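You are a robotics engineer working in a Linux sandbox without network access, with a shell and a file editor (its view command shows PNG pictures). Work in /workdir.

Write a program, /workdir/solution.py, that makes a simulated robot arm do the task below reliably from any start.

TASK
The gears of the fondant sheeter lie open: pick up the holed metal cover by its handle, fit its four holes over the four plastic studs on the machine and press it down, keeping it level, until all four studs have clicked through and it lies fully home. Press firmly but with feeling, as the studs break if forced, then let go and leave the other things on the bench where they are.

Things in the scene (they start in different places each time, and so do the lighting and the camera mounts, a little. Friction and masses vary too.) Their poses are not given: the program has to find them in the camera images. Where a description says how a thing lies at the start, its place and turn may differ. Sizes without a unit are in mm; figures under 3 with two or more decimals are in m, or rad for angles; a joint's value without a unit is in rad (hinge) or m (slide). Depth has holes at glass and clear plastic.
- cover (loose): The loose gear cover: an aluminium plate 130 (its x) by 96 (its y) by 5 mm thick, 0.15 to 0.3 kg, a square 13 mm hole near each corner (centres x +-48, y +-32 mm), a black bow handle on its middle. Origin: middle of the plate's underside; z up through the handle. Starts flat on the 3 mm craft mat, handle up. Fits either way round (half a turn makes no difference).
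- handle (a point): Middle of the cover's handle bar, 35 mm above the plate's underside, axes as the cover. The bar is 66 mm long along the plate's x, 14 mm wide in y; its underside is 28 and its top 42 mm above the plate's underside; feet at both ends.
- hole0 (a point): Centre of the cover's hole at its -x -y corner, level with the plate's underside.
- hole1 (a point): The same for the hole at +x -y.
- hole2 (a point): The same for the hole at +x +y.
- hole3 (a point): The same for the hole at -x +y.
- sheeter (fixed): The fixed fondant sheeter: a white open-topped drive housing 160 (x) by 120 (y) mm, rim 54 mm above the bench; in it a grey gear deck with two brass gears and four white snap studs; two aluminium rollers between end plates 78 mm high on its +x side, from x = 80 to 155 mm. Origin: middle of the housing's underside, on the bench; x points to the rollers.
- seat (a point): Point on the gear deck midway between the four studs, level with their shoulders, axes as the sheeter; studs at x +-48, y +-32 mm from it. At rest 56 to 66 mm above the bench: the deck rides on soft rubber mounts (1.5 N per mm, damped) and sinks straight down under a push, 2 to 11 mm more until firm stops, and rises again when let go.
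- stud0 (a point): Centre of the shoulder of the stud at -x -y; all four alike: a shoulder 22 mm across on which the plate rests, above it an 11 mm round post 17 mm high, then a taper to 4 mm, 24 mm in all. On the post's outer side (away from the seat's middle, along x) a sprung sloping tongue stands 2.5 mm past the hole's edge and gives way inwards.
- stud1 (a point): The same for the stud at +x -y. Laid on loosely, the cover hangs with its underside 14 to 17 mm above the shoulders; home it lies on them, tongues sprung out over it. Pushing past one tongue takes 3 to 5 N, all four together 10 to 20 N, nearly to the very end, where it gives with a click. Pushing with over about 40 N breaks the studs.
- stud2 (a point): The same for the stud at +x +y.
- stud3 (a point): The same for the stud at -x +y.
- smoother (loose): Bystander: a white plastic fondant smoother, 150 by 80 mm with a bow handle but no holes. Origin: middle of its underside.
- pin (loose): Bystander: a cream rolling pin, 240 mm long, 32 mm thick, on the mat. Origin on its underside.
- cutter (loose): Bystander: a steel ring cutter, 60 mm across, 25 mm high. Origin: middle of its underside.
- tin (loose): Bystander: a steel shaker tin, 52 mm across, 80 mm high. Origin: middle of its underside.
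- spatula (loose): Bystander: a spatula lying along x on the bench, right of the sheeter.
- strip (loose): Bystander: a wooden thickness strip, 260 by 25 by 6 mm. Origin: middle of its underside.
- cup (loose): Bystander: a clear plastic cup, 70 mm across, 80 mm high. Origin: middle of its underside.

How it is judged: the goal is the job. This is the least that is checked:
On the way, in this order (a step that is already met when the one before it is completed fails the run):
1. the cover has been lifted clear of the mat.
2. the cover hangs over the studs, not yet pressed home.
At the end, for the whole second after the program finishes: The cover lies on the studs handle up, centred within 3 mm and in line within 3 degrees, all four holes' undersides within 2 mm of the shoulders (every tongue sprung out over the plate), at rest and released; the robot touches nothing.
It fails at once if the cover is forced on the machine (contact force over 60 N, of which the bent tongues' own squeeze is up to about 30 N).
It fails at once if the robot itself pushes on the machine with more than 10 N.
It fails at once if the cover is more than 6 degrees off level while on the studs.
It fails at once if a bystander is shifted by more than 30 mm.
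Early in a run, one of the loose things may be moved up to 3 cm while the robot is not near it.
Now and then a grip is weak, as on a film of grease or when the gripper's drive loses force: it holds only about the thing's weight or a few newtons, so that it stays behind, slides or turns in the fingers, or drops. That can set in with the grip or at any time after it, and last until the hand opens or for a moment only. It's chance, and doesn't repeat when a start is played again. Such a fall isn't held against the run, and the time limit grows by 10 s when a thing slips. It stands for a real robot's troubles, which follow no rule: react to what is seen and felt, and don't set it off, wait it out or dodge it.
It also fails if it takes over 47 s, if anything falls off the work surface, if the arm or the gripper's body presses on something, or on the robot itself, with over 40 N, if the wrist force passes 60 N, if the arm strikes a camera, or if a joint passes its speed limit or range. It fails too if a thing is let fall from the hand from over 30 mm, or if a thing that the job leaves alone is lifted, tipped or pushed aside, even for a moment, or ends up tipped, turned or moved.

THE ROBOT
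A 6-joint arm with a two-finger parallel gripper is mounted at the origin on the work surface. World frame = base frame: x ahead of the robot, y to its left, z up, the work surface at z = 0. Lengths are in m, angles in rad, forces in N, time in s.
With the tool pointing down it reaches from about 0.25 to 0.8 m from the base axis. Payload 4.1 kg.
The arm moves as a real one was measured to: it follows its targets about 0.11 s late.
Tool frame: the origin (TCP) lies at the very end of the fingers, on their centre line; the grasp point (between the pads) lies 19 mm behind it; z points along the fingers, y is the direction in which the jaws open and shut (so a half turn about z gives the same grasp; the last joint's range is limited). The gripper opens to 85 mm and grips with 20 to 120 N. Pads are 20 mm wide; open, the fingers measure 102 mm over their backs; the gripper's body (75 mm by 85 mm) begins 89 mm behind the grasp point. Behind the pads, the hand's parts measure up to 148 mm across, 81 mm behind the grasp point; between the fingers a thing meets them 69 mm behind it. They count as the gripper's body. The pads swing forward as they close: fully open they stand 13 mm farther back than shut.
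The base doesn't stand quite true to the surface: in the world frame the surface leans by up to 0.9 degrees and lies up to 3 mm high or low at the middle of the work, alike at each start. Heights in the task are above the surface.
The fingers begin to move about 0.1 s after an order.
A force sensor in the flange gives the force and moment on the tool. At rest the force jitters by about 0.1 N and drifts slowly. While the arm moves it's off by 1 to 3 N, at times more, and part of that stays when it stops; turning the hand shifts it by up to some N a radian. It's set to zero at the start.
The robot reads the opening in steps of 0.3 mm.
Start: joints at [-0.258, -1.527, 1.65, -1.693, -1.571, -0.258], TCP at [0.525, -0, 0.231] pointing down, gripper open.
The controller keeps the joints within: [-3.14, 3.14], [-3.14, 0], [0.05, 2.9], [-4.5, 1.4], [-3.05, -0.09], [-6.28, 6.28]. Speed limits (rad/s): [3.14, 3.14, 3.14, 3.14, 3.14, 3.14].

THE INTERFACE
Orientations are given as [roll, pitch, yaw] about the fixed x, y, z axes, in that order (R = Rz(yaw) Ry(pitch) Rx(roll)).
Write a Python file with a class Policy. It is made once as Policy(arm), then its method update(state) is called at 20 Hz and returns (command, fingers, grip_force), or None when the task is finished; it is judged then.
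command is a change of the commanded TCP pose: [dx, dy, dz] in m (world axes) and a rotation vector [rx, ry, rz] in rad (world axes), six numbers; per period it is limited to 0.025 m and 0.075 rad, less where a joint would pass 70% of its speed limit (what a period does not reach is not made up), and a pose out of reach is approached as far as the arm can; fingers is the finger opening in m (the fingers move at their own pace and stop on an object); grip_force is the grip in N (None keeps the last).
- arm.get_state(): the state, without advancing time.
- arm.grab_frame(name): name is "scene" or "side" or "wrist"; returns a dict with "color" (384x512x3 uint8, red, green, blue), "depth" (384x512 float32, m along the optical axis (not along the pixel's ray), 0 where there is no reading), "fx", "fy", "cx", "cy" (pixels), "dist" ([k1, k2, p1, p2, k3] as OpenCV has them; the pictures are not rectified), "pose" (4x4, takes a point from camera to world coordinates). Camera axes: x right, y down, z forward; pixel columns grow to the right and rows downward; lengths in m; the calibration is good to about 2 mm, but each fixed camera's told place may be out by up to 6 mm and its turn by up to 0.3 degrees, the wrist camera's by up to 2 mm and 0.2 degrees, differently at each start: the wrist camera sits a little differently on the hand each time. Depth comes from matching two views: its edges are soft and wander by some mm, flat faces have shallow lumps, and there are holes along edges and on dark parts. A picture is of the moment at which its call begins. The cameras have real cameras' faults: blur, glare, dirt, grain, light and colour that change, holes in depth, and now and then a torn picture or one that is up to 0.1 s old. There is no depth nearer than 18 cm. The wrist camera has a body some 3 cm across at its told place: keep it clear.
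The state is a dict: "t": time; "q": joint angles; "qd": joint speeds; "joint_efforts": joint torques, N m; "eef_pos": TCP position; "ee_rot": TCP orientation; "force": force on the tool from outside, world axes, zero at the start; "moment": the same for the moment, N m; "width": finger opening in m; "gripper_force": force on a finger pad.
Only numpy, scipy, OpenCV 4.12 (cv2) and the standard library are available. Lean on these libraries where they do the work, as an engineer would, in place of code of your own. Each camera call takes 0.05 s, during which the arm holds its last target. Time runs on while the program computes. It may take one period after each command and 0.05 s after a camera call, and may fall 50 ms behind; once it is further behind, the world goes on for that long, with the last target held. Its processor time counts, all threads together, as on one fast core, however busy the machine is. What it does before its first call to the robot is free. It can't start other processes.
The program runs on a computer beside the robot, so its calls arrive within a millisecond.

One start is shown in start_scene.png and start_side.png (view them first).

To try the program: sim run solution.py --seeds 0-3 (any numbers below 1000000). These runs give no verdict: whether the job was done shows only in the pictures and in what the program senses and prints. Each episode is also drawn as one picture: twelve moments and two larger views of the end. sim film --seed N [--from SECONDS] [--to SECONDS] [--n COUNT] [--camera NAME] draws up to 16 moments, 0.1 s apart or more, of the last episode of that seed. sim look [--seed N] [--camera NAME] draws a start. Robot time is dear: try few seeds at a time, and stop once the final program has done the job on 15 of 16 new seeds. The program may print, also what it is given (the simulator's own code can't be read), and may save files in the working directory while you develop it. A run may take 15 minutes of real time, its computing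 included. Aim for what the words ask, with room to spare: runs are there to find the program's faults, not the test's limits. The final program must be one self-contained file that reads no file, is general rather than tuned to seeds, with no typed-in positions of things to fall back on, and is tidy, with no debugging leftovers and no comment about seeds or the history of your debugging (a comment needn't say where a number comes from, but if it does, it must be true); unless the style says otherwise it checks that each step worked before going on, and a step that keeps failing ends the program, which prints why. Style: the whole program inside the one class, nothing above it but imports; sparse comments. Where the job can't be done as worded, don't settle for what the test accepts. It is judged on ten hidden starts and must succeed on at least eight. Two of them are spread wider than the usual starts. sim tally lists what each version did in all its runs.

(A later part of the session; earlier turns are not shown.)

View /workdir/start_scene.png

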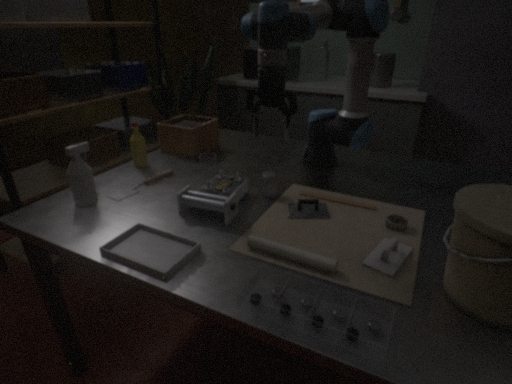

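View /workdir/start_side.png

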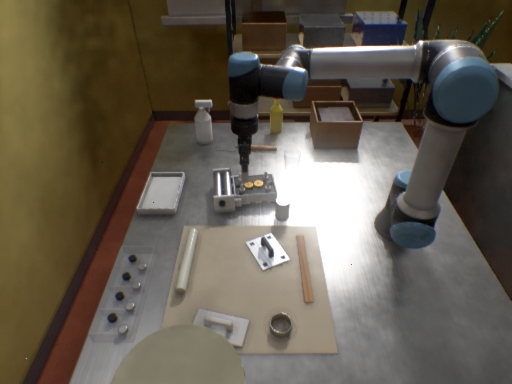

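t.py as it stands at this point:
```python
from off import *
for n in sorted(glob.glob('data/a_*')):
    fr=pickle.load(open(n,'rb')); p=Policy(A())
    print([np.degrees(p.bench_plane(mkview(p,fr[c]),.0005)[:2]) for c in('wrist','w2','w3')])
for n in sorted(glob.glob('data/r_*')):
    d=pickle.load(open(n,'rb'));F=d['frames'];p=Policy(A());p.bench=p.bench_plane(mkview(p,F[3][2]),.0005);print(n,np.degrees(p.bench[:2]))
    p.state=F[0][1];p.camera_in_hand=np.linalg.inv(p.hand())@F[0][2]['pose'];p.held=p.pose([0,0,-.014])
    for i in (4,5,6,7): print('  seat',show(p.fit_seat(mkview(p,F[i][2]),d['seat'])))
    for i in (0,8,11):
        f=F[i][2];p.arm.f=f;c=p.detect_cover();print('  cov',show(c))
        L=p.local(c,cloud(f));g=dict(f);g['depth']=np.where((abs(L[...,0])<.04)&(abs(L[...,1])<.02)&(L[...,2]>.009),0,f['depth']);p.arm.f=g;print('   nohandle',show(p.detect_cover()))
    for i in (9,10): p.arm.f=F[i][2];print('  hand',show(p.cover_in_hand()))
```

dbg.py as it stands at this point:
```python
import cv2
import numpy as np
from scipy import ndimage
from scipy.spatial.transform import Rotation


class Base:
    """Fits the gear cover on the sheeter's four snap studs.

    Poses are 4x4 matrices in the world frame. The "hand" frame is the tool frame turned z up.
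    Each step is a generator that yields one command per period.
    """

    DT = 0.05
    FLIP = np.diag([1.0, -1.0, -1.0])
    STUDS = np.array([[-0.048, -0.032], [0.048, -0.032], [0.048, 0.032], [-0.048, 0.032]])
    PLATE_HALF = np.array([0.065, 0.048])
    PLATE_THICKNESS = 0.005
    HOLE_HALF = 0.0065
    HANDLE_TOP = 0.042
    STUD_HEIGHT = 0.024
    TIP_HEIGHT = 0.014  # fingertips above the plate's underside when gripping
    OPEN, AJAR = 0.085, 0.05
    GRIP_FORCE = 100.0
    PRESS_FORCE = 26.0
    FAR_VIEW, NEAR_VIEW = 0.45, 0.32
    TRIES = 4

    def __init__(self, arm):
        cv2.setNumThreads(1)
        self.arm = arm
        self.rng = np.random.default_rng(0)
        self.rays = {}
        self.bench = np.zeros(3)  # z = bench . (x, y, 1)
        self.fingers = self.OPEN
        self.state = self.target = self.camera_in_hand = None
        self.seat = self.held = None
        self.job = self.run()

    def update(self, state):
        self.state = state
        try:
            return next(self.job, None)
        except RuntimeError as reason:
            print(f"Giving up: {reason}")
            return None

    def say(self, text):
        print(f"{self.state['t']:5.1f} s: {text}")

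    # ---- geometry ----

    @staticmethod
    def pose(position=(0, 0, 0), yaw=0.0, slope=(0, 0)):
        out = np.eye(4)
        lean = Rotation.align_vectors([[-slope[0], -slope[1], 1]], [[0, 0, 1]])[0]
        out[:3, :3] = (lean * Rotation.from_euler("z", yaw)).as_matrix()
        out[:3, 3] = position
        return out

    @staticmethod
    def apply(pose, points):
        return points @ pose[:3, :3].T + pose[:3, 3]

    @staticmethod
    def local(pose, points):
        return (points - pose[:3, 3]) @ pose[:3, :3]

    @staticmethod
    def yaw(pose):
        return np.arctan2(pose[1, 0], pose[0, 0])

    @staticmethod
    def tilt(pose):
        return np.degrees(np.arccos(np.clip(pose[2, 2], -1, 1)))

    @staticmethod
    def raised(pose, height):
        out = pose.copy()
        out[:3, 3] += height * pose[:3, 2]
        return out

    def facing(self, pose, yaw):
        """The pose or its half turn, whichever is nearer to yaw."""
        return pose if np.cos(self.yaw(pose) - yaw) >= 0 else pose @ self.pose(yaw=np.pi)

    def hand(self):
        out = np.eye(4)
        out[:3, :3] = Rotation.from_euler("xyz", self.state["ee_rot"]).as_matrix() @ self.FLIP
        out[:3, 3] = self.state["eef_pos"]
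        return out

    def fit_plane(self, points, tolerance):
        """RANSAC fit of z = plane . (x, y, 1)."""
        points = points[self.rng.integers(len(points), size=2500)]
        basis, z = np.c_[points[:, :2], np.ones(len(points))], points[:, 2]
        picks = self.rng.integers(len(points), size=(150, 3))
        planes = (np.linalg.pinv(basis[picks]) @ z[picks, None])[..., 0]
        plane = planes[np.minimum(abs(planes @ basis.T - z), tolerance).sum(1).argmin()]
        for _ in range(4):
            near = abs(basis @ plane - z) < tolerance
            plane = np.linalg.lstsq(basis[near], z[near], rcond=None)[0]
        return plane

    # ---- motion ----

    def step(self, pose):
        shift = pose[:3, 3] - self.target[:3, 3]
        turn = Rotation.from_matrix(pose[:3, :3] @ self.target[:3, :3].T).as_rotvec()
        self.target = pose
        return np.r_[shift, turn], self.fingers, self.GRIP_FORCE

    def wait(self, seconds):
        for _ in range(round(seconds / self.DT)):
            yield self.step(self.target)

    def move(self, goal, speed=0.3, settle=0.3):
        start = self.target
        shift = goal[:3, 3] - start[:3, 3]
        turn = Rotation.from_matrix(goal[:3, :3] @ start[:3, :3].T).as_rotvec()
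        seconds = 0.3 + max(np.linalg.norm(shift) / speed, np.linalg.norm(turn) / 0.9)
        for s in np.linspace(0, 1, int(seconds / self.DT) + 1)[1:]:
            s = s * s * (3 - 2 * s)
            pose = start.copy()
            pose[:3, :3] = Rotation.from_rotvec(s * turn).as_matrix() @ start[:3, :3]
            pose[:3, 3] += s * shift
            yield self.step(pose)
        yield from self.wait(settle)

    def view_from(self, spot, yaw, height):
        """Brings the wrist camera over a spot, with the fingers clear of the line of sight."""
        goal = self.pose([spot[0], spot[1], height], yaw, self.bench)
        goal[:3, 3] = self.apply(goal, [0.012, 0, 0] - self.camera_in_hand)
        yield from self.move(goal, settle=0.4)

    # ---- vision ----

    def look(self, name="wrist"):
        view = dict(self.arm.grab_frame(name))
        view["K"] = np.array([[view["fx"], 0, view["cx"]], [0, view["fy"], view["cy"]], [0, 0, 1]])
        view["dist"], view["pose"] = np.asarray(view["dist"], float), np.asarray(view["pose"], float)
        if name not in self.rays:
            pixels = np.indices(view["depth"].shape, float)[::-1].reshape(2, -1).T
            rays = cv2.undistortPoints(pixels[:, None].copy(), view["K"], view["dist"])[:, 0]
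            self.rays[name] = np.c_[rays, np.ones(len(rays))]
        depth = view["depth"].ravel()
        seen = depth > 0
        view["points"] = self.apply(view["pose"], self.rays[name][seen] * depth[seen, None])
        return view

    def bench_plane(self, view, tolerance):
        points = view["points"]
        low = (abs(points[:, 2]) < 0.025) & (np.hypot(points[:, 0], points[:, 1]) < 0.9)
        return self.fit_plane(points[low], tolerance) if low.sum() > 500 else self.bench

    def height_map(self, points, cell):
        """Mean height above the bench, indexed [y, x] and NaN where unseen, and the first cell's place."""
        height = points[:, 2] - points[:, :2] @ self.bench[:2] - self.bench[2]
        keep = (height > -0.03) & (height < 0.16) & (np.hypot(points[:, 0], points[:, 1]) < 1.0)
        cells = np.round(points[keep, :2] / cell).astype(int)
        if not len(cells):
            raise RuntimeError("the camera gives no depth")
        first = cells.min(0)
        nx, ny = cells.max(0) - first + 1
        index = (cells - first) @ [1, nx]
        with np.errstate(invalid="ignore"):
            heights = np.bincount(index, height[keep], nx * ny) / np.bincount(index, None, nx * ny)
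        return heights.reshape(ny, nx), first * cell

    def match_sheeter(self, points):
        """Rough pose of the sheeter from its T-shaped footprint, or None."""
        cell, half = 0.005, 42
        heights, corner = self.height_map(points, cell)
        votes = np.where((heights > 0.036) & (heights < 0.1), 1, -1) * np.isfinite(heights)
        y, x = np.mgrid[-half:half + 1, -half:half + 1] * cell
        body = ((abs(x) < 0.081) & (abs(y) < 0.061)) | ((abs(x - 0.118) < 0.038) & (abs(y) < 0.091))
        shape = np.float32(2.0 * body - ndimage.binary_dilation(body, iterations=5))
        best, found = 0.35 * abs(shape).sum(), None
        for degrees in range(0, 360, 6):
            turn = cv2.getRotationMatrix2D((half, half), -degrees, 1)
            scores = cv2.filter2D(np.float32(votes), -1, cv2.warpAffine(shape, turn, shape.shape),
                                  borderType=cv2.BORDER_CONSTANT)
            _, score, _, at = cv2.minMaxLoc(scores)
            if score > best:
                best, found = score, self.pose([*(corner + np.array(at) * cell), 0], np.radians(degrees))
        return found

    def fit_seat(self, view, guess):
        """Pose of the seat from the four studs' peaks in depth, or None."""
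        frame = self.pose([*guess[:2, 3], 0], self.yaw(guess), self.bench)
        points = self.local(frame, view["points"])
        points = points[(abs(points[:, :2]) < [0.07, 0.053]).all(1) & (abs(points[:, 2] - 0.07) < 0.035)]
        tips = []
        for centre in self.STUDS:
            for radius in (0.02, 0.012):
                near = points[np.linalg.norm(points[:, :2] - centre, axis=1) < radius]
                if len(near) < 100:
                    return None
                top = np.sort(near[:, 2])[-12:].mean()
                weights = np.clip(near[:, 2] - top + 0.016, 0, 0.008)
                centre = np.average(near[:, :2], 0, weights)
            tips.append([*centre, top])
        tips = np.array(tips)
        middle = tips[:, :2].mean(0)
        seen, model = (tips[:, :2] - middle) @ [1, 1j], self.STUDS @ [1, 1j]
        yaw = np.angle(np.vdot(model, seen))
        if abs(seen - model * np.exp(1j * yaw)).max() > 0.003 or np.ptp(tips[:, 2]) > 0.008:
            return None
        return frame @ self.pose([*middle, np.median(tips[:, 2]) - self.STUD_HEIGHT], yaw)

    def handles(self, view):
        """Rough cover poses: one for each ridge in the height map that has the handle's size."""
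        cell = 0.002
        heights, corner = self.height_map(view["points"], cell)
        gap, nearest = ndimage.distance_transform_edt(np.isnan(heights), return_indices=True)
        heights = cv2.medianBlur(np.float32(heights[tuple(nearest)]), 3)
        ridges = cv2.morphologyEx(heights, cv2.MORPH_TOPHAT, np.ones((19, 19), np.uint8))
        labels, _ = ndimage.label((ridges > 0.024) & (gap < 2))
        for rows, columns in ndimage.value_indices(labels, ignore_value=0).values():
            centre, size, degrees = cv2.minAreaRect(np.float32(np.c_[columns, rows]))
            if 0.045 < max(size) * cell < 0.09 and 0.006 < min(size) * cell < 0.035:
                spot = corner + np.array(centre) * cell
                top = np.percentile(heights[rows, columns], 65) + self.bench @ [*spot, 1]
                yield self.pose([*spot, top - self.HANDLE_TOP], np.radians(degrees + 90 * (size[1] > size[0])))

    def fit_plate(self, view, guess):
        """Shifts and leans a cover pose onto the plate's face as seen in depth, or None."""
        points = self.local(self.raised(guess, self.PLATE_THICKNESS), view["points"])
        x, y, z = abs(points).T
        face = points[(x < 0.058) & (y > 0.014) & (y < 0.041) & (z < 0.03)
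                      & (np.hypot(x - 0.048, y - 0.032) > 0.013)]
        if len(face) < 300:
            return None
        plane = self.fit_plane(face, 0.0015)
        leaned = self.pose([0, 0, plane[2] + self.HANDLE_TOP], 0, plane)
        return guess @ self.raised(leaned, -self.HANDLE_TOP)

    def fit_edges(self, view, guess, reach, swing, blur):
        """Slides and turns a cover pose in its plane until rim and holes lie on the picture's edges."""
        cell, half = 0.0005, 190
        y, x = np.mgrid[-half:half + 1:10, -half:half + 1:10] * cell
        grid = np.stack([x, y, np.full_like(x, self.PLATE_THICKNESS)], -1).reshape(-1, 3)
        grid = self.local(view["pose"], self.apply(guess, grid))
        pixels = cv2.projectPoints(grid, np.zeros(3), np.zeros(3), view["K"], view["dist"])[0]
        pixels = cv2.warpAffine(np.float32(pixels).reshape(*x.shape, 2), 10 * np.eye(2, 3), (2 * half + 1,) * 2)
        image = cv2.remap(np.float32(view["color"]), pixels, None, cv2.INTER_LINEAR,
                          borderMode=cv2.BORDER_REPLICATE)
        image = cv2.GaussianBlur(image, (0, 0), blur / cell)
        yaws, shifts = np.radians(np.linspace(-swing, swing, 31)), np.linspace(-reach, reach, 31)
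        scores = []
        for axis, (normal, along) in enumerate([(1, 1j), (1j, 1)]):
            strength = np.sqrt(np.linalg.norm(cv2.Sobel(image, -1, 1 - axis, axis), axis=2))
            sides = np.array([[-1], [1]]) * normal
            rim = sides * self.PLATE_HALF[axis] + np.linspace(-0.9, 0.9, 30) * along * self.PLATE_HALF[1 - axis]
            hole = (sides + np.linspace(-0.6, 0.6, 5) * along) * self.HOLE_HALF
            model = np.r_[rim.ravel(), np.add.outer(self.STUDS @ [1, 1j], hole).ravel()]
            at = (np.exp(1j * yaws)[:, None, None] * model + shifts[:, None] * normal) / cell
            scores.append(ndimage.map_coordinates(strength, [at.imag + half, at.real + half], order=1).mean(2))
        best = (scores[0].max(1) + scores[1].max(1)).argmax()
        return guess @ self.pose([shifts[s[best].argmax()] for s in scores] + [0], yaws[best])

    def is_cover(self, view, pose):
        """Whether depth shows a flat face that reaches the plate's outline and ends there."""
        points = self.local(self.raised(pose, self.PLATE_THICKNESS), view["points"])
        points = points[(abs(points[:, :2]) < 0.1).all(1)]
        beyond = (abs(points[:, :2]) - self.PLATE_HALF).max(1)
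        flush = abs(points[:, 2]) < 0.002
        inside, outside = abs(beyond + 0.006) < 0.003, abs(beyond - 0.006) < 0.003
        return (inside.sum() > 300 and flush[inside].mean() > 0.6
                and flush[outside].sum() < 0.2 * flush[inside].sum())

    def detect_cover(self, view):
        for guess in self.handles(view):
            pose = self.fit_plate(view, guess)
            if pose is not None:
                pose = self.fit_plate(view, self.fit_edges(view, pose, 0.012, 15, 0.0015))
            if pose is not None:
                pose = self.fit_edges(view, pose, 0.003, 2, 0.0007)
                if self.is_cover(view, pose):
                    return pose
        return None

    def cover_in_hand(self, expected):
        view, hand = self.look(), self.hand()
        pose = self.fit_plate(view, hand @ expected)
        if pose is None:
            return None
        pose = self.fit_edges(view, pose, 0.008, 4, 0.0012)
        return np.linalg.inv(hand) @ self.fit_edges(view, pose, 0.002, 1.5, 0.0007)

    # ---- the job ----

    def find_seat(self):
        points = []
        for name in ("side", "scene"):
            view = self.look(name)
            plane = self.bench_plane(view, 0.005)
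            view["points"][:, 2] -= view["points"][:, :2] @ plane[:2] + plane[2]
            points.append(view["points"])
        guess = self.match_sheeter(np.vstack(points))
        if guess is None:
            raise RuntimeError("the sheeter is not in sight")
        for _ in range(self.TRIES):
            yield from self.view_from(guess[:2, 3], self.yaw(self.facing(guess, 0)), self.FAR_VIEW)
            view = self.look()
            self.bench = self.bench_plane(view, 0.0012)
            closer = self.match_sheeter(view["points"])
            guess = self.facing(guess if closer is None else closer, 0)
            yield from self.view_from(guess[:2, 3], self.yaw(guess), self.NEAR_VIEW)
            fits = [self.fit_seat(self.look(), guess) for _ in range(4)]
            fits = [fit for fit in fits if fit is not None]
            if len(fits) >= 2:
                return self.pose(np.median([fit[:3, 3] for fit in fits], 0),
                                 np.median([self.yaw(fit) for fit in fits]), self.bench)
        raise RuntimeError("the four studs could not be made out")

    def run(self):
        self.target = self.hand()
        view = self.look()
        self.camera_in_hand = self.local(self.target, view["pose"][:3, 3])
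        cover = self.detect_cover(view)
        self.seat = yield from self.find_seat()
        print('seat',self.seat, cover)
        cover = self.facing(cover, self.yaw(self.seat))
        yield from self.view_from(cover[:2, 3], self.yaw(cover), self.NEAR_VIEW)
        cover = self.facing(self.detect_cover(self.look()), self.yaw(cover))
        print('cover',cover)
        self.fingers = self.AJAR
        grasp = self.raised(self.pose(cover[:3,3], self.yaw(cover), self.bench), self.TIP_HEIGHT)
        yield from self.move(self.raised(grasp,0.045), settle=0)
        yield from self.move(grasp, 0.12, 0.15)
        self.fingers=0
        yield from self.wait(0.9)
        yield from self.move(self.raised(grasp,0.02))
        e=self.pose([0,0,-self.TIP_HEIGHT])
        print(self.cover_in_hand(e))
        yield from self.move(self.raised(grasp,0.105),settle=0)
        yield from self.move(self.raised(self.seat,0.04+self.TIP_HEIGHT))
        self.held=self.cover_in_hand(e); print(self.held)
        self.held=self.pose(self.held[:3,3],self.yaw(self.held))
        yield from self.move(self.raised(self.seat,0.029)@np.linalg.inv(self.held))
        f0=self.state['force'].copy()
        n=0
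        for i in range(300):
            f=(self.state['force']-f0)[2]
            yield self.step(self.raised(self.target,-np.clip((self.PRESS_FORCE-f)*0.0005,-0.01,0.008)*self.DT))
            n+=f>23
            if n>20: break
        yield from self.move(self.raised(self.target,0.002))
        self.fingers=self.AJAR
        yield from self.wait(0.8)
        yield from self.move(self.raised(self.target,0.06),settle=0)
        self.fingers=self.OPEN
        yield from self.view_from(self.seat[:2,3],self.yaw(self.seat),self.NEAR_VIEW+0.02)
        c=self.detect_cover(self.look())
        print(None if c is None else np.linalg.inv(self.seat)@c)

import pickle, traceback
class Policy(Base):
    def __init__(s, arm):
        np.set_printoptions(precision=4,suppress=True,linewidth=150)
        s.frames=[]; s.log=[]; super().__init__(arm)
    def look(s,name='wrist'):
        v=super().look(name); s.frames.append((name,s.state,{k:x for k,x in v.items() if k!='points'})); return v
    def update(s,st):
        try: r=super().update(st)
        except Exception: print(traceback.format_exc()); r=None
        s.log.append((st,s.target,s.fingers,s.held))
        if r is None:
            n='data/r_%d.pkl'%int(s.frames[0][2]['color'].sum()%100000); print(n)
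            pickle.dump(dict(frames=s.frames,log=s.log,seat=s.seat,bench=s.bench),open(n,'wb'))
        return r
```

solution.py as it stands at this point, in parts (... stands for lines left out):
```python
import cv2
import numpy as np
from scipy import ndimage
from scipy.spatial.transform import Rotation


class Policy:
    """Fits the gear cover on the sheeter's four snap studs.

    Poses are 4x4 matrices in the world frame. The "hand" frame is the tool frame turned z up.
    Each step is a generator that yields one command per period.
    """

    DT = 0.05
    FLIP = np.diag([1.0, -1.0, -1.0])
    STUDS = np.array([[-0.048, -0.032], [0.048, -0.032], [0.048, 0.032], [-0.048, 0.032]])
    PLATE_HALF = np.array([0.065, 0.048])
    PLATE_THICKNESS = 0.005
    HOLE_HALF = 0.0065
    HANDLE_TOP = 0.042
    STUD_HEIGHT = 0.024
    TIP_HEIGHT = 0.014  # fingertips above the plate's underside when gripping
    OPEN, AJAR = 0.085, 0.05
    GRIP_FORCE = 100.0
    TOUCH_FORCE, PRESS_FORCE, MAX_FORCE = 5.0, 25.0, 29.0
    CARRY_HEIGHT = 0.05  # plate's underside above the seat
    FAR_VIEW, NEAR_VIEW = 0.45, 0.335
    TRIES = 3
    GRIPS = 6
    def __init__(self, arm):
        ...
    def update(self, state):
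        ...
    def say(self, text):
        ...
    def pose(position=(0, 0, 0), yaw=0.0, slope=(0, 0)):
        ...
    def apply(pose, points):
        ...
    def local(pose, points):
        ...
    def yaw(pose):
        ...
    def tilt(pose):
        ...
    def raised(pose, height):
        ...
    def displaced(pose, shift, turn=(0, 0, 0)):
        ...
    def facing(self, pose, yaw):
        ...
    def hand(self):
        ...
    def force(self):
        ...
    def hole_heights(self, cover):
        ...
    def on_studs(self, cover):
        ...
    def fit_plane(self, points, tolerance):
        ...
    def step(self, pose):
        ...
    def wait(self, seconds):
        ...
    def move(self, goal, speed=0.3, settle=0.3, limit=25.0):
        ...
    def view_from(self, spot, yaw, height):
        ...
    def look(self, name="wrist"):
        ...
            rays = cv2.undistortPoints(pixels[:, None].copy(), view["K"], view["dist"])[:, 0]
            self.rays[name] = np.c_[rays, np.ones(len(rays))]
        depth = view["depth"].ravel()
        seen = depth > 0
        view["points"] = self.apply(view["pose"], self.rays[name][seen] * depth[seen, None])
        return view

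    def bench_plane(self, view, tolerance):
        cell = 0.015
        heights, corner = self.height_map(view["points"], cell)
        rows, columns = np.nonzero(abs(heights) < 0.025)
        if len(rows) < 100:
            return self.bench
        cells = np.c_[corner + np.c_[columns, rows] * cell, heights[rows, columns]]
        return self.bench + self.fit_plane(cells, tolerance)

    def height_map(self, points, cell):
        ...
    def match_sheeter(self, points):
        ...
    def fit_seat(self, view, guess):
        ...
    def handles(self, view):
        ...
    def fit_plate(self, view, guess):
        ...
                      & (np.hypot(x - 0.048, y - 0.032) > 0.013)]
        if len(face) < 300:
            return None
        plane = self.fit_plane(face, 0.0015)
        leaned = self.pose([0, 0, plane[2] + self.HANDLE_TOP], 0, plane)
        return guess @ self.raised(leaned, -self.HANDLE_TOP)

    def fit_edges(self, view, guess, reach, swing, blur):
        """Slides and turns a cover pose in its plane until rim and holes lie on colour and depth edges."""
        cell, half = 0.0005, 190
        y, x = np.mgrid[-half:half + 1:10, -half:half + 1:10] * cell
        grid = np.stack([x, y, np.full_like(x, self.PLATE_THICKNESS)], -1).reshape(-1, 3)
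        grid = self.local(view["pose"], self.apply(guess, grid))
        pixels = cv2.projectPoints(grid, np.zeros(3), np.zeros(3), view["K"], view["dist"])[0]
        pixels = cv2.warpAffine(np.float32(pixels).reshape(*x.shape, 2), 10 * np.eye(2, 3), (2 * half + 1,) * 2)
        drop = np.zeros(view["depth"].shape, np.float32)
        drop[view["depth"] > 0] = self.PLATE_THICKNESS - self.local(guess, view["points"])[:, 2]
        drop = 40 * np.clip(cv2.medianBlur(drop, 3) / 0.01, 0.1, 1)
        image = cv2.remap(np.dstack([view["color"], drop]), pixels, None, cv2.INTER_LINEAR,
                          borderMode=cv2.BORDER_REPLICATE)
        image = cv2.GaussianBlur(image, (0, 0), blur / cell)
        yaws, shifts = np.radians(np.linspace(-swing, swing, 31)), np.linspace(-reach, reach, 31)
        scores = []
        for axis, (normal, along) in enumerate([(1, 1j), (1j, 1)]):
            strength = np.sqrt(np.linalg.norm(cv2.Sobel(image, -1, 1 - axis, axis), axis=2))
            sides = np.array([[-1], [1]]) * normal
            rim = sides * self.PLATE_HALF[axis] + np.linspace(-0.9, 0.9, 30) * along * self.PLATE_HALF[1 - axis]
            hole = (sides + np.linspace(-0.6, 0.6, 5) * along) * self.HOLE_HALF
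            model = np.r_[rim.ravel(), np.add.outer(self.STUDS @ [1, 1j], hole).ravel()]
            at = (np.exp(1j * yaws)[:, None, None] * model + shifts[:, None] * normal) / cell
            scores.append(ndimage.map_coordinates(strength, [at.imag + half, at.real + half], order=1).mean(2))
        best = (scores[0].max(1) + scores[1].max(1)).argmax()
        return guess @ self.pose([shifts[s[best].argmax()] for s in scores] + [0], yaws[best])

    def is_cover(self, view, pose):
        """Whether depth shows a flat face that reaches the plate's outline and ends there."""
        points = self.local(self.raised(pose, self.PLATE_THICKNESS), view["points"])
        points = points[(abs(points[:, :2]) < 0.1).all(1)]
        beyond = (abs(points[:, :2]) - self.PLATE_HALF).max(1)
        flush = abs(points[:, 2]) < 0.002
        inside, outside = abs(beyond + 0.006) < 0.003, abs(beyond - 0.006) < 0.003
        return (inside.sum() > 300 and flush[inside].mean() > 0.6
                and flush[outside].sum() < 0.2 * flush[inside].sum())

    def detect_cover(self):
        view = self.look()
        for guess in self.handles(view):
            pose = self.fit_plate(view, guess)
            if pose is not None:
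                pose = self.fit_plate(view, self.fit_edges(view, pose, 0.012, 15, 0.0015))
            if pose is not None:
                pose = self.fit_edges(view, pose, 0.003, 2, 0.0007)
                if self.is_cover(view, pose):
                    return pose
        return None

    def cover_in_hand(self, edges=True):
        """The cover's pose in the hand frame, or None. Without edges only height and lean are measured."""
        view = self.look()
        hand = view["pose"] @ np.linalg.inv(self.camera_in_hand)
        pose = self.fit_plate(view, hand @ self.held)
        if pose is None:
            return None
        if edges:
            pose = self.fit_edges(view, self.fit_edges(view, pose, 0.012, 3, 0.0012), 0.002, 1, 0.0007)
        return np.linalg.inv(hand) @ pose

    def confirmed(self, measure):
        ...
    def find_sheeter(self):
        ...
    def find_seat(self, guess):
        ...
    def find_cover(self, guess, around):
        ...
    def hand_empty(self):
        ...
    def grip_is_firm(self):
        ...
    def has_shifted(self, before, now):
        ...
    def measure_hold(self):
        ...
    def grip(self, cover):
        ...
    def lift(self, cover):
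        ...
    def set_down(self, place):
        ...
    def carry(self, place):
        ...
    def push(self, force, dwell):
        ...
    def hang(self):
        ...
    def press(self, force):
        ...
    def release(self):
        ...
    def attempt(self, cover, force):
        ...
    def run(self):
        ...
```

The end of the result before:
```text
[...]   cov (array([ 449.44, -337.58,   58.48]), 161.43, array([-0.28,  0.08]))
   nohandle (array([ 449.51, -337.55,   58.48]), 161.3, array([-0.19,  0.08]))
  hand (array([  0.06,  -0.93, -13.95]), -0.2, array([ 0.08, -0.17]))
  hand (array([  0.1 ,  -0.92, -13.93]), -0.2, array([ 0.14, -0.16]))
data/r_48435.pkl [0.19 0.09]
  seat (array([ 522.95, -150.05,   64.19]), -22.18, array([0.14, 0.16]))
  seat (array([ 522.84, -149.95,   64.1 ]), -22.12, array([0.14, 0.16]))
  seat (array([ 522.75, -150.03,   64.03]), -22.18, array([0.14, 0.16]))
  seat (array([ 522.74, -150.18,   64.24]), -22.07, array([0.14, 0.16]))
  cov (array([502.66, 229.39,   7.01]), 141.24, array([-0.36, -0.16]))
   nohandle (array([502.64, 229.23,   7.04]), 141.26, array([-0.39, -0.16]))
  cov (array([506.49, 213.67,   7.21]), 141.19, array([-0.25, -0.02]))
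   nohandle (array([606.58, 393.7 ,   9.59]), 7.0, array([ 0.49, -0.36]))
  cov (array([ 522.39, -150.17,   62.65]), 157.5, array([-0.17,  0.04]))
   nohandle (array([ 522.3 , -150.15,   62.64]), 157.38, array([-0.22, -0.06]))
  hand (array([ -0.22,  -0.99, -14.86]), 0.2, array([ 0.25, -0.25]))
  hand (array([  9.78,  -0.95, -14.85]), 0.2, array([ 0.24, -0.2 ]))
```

```bash
cd /workdir; cat > edl.py <<'E'
s=open('solution.py').read()
def rep(a,b):
    global s
    assert s.count(a)==1,a
    s=s.replace(a,b); open('solution.py','w').write(s)
def between(a,b,new):
    global s
    i=s.index(a); j=s.index(b,i) if b else len(s)
    s=s[:i]+new+s[j:]; open('solution.py','w').write(s)
E
cat > ed.py <<'E'
from edl import *
rep("reach, swing, blur):","reach, swing, fine=False):")
rep("        cell, half = 0.0005, 190\n","        cell, half = 0.0005, 190\n        blur, depth_contrast = (0.0007, 40) if fine else (0.0015, 600)\n")
rep("40 * np.clip(cv2.medianBlur(drop, 3) / 0.01, 0.1, 1)","depth_contrast * np.clip(cv2.medianBlur(drop, 3) / 0.006, 0.25, 1)")
rep("0.012, 15, 0.0015)","0.012, 15)")
rep("0.003, 2, 0.0007)","0.003, 2, fine=True)")
rep("0.012, 3, 0.0012), 0.002, 1, 0.0007)","0.012, 3), 0.002, 1.5, fine=True)")
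between('''        grid = self.local(view["pose"], self.apply(guess, grid))''','''        pixels = cv2.warpAffine''','''        pixels = self.project(view, self.apply(guess, grid))\n''')
rep('''    def bench_plane(''','''    def project(self, view, points):
        points = self.local(view["pose"], points)
        return cv2.projectPoints(points, np.zeros(3), np.zeros(3), view["K"], view["dist"])[0][:, 0]

    def bench_plane(''')
between("    def is_cover","    def detect_cover",'''    def is_cover(self, view, pose):
        """Whether a flat face of the plate's outline lies there, with a darker handle on it."""
        points = self.local(self.raised(pose, self.PLATE_THICKNESS), view["points"])
        points = points[(abs(points[:, :2]) < 0.1).all(1)]
        beyond = (abs(points[:, :2]) - self.PLATE_HALF).max(1)
        flush = abs(points[:, 2]) < 0.002
        inside, outside = abs(beyond + 0.006) < 0.003, abs(beyond - 0.006) < 0.003
        if inside.sum() < 300 or flush[inside].mean() < 0.6 or flush[outside].sum() > 0.25 * flush[inside].sum():
            return False
        lines = [(0, self.HANDLE_TOP), (-0.035, self.PLATE_THICKNESS), (0.035, self.PLATE_THICKNESS)]
        spots = np.array([[x, y, z] for y, z in lines for x in np.linspace(-0.025, 0.025, 9)])
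        pixels = self.project(view, self.apply(pose, spots))
        shades = ndimage.map_coordinates(view["color"][..., 1], pixels.T[::-1], order=0, mode="nearest")
        handle, *plate = np.median(shades.reshape(3, -1), 1)
        return handle < 0.75 * max(plate)

''')
E
python3 ed.py; export OPENBLAS_NUM_THREADS=1; sed -i 's/abs(L\[...,1\])<.02/abs(L[...,1])<.012/' t.py; python3 t.py | grep -E "hand|cov"; ./mk.sh; sim run dbg.py --seeds 3-8
```

```text
  cov (array([569.97, 167.15,   7.17]), 86.99, array([-0.34, -0.28]))
   nohandle (array([570.01, 167.02,   7.15]), 87.0, array([-0.39, -0.26]))
  cov (array([593.55, 155.57,   7.59]), 86.88, array([-0.28, -0.28]))
   nohandle (array([593.29, 155.57,   7.6 ]), 87.16, array([-0.18, -0.26]))
  cov (array([ 531.64, -229.55,   61.31]), 21.09, array([ 0.23, -0.26]))
   nohandle (array([ 531.4 , -229.47,   61.28]), 21.04, array([ 0.14, -0.17]))
  hand (array([  0.64,   0.66, -14.63]), 0.4, array([-0.22, -0.18]))
  hand (array([  0.46,   1.16, -14.6 ]), -0.3, array([-0.27, -0.24]))
  cov (array([566.05, 144.09,   4.06]), 152.53, array([-0.29,  0.11]))
   nohandle (array([565.88, 144.1 ,   4.04]), 152.53, array([-0.29,  0.32]))
  cov (array([581.03, 155.09,   5.2 ]), 152.45, array([-0.41,  0.24]))
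   nohandle (array([580.84, 154.89,   5.18]), 152.44, array([-0.39,  0.2 ]))
  cov (array([ 449.4 , -337.58,   58.52]), 161.3, array([-0.23,  0.1 ]))
   nohandle (array([ 449.51, -337.55,   58.48]), 161.3, array([-0.19,  0.08]))
  hand (array([  0.06,  -0.93, -13.95]), -0.2, array([ 0.08, -0.17]))
  hand (array([  0.24,  -0.92, -13.93]), -0.2, array([ 0.14, -0.16]))
  cov (array([502.66, 229.39,   7.01]), 141.24, array([-0.36, -0.16]))
   nohandle (array([502.86, 229.28,   7.01]), 141.01, array([-0.35, -0.13]))
  cov (array([506.23, 213.69,   7.21]), 141.06, array([-0.25, -0.12]))
   nohandle (array([506.45, 213.56,   7.2 ]), 141.11, array([-0.29, -0.1 ]))
  cov (array([ 522.44, -149.96,   62.65]), 157.5, array([-0.15,  0.02]))
   nohandle (array([ 522.32, -149.99,   62.61]), 157.65, array([-0.15,  0.01]))
  hand (array([ -0.07,  -0.99, -14.87]), 0.2, array([ 0.27, -0.26]))
  hand (array([ -0.08,  -0.98, -14.88]), 0.0, array([ 0.26, -0.25]))
seed 3: stopped at 22.69 s: the program stopped with an error, or used up its computing time (22.69 s, 0.44 s of it while the program computed)
  peaks (forces smoothed over 0.04 s; joint_speed as a share of its limit): {'wrist_N': 25.08, 'joint_speed': 0.61}
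  printed:
    Traceback (most recent call last):
      File "/workdir/dbg.py", line 581, in update
        pickle.dump(dict(frames=s.frames,log=s.log,seat=s.seat,bench=s.bench),open(n,'wb'))
        ~~~~~~~~~~~^^^^^^^^^^^^^^^^^^^^^^^^^^^^^^^^^^^^^^^^^^^^^^^^^^^^^^^^^^^^^^^^^^^^^^^^
    OSError: [Errno 27] File too large
     22.6 s: the cover is home, holes at [-1.6 -1.6 -1.7 -1.7] mm
    data/r_67847.pkl
seed 4: stopped at 22.23 s: the program stopped with an error, or used up its computing time (22.23 s, 0.53 s of it while the program computed)
  peaks (forces smoothed over 0.04 s; joint_speed as a share of its limit): {'wrist_N': 24.81, 'joint_speed': 0.27}
  printed:
    Traceback (most recent call last):
      File "/workdir/dbg.py", line 581, in update
        pickle.dump(dict(frames=s.frames,log=s.log,seat=s.seat,bench=s.bench),open(n,'wb'))
        ~~~~~~~~~~~^^^^^^^^^^^^^^^^^^^^^^^^^^^^^^^^^^^^^^^^^^^^^^^^^^^^^^^^^^^^^^^^^^^^^^^^
    OSError: [Errno 27] File too large
     22.1 s: the cover is home, holes at [-1.8 -1.8 -1.8 -1.8] mm
    data/r_92366.pkl
seed 5: stopped at 22.36 s: the program stopped with an error, or used up its computing time (22.36 s, 0.61 s of it while the program computed)
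  peaks (forces smoothed over 0.04 s; joint_speed as a share of its limit): {'wrist_N': 27.06, 'joint_speed': 0.21}
  printed:
    Traceback (most recent call last):
      File "/workdir/dbg.py", line 581, in update
        pickle.dump(dict(frames=s.frames,log=s.log,seat=s.seat,bench=s.bench),open(n,'wb'))
        ~~~~~~~~~~~^^^^^^^^^^^^^^^^^^^^^^^^^^^^^^^^^^^^^^^^^^^^^^^^^^^^^^^^^^^^^^^^^^^^^^^^
    OSError: [Errno 27] File too large
     22.3 s: the cover is home, holes at [-1.4 -1.3 -1.3 -1.4] mm
    data/r_37051.pkl
seed 6: stopped at 28.62 s: the program stopped with an error, or used up its computing time (28.62 s, 0.53 s of it while the program computed)
  peaks (forces smoothed over 0.04 s; joint_speed as a share of its limit): {'wrist_N': 24.85, 'joint_speed': 0.21}
  printed:
    Traceback (most recent call last):
      File "/workdir/dbg.py", line 581, in update
        pickle.dump(dict(frames=s.frames,log=s.log,seat=s.seat,bench=s.bench),open(n,'wb'))
        ~~~~~~~~~~~^^^^^^^^^^^^^^^^^^^^^^^^^^^^^^^^^^^^^^^^^^^^^^^^^^^^^^^^^^^^^^^^^^^^^^^^
    OSError: [Errno 27] File too large
     11.8 s: the cover slipped on lifting
     28.5 s: the cover is home, holes at [-1.7 -1.8 -1.7 -1.6] mm
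    data/r_5366.pkl
seed 7: stopped at 25.22 s: the program stopped with an error, or used up its computing time (25.22 s, 0.57 s of it while the program computed)
  peaks (forces smoothed over 0.04 s; joint_speed as a share of its limit): {'wrist_N': 24.96, 'joint_speed': 0.47}
  printed:
    Traceback (most recent call last):
      File "/workdir/dbg.py", line 581, in update
        pickle.dump(dict(frames=s.frames,log=s.log,seat=s.seat,bench=s.bench),open(n,'wb'))
        ~~~~~~~~~~~^^^^^^^^^^^^^^^^^^^^^^^^^^^^^^^^^^^^^^^^^^^^^^^^^^^^^^^^^^^^^^^^^^^^^^^^
    OSError: [Errno 27] File too large
      9.7 s: no firm grip on the handle
     25.1 s: the cover is home, holes at [-1.5 -1.4 -1.4 -1.6] mm
    data/r_64672.pkl
seed 8: stopped at 22.42 s: the program stopped with an error, or used up its computing time (22.42 s, 0.42 s of it while the program computed)
  peaks (forces smoothed over 0.04 s; joint_speed as a share of its limit): {'wrist_N': 25.27, 'joint_speed': 0.3}
  printed:
    Traceback (most recent call last):
      File "/workdir/dbg.py", line 581, in update
        pickle.dump(dict(frames=s.frames,log=s.log,seat=s.seat,bench=s.bench),open(n,'wb'))
        ~~~~~~~~~~~^^^^^^^^^^^^^^^^^^^^^^^^^^^^^^^^^^^^^^^^^^^^^^^^^^^^^^^^^^^^^^^^^^^^^^^^
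    OSError: [Errno 27] File too large
     22.3 s: the cover is home, holes at [-1.3 -1.3 -1.3 -1.3] mm
    data/r_15380.pkl
seed 3 drawn, picture: /workdir/pics/film_16_3.png
seed 4 drawn, picture: /workdir/pics/film_16_4.png
seed 5 drawn, picture: /workdir/pics/film_16_5.png
seed 6 drawn, picture: /workdir/pics/film_16_6.png
seed 7 drawn, picture: /workdir/pics/film_16_7.png
seed 8 drawn, picture: /workdir/pics/film_16_8.png
6 run
```

```bash
cd /workdir; rm -f data/r_{67847,92366,37051,5366,64672,15380}.pkl
cat > mk.sh <<'E'
#!/bin/bash
# builds dbg.py = solution + recorder; $1 = fault expression (opens the fingers while true, until the program opens them)
sed 's/^class Policy:/class Base:/' solution.py > dbg.py
cat >> dbg.py <<P

import pickle, traceback
class Policy(Base):
    def __init__(s, arm):
        np.set_printoptions(precision=1,suppress=True,linewidth=150)
        s.frames=[]; s.log=[]; s.name=None; s.fault=0; s.skip=False; s.last=-9; super().__init__(arm)
    def look(s,name='wrist'):
        v=super().look(name)
        s.name=s.name or 'data/r_%d.pkl'%int(v['color'].sum()%100000)
        if not s.skip and s.state['t']>s.last and len(s.frames)<22:
            s.last=s.state['t']; s.frames.append((name,s.state,{k:x for k,x in v.items() if k!='points'}))
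        return v
    def cover_in_hand(s,edges=True):
        s.skip=not edges; r=super().cover_in_hand(edges); s.skip=False; return r
    def grip(s,c):
        o=np.linalg.inv(s.seat)@c; print('   grip %.1f'%s.state['t'],o[:3,3]*1e3,'yaw %.1f tilt %.1f'%(np.degrees(s.yaw(o)),s.tilt(o))); return super().grip(c)
    def measure_hold(s):
        r=super().measure_hold(); print('   hold %.1f'%s.state['t'],r,s.held[:3,3]*1e3,'tilt %.1f w %.1f g %.0f'%(s.tilt(s.held),s.state['width']*1e3,s.state['gripper_force'])); return r
    def update(s,st):
        try: r=super().update(st)
        except Exception: print(traceback.format_exc()); r=None
        s.log.append((st,s.target,s.fingers,s.held))
        if r is None:
            print(s.name); pickle.dump(dict(frames=s.frames,log=s.log,seat=s.seat,bench=s.bench),open(s.name,'wb'))
            return r
        if s.fault==0 and s.fingers==0:
            p=s.local(s.seat,st['eef_pos']); d=np.hypot(*p[:2])
            if ${1:-False}: s.fault=1; print('   FAULT',st['t'],p*1e3)
        if s.fault==1:
            if s.fingers>0: s.fault=2
            else: r=(r[0],${2:-0.017},20)
        return r
P
E
python3 -c "
import cv2,numpy as np
cv2.imwrite('v0.png',np.hstack([cv2.imread('pics/film_16_%d.png'%i) for i in (6,7)]))"
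```

View /workdir/v0.png

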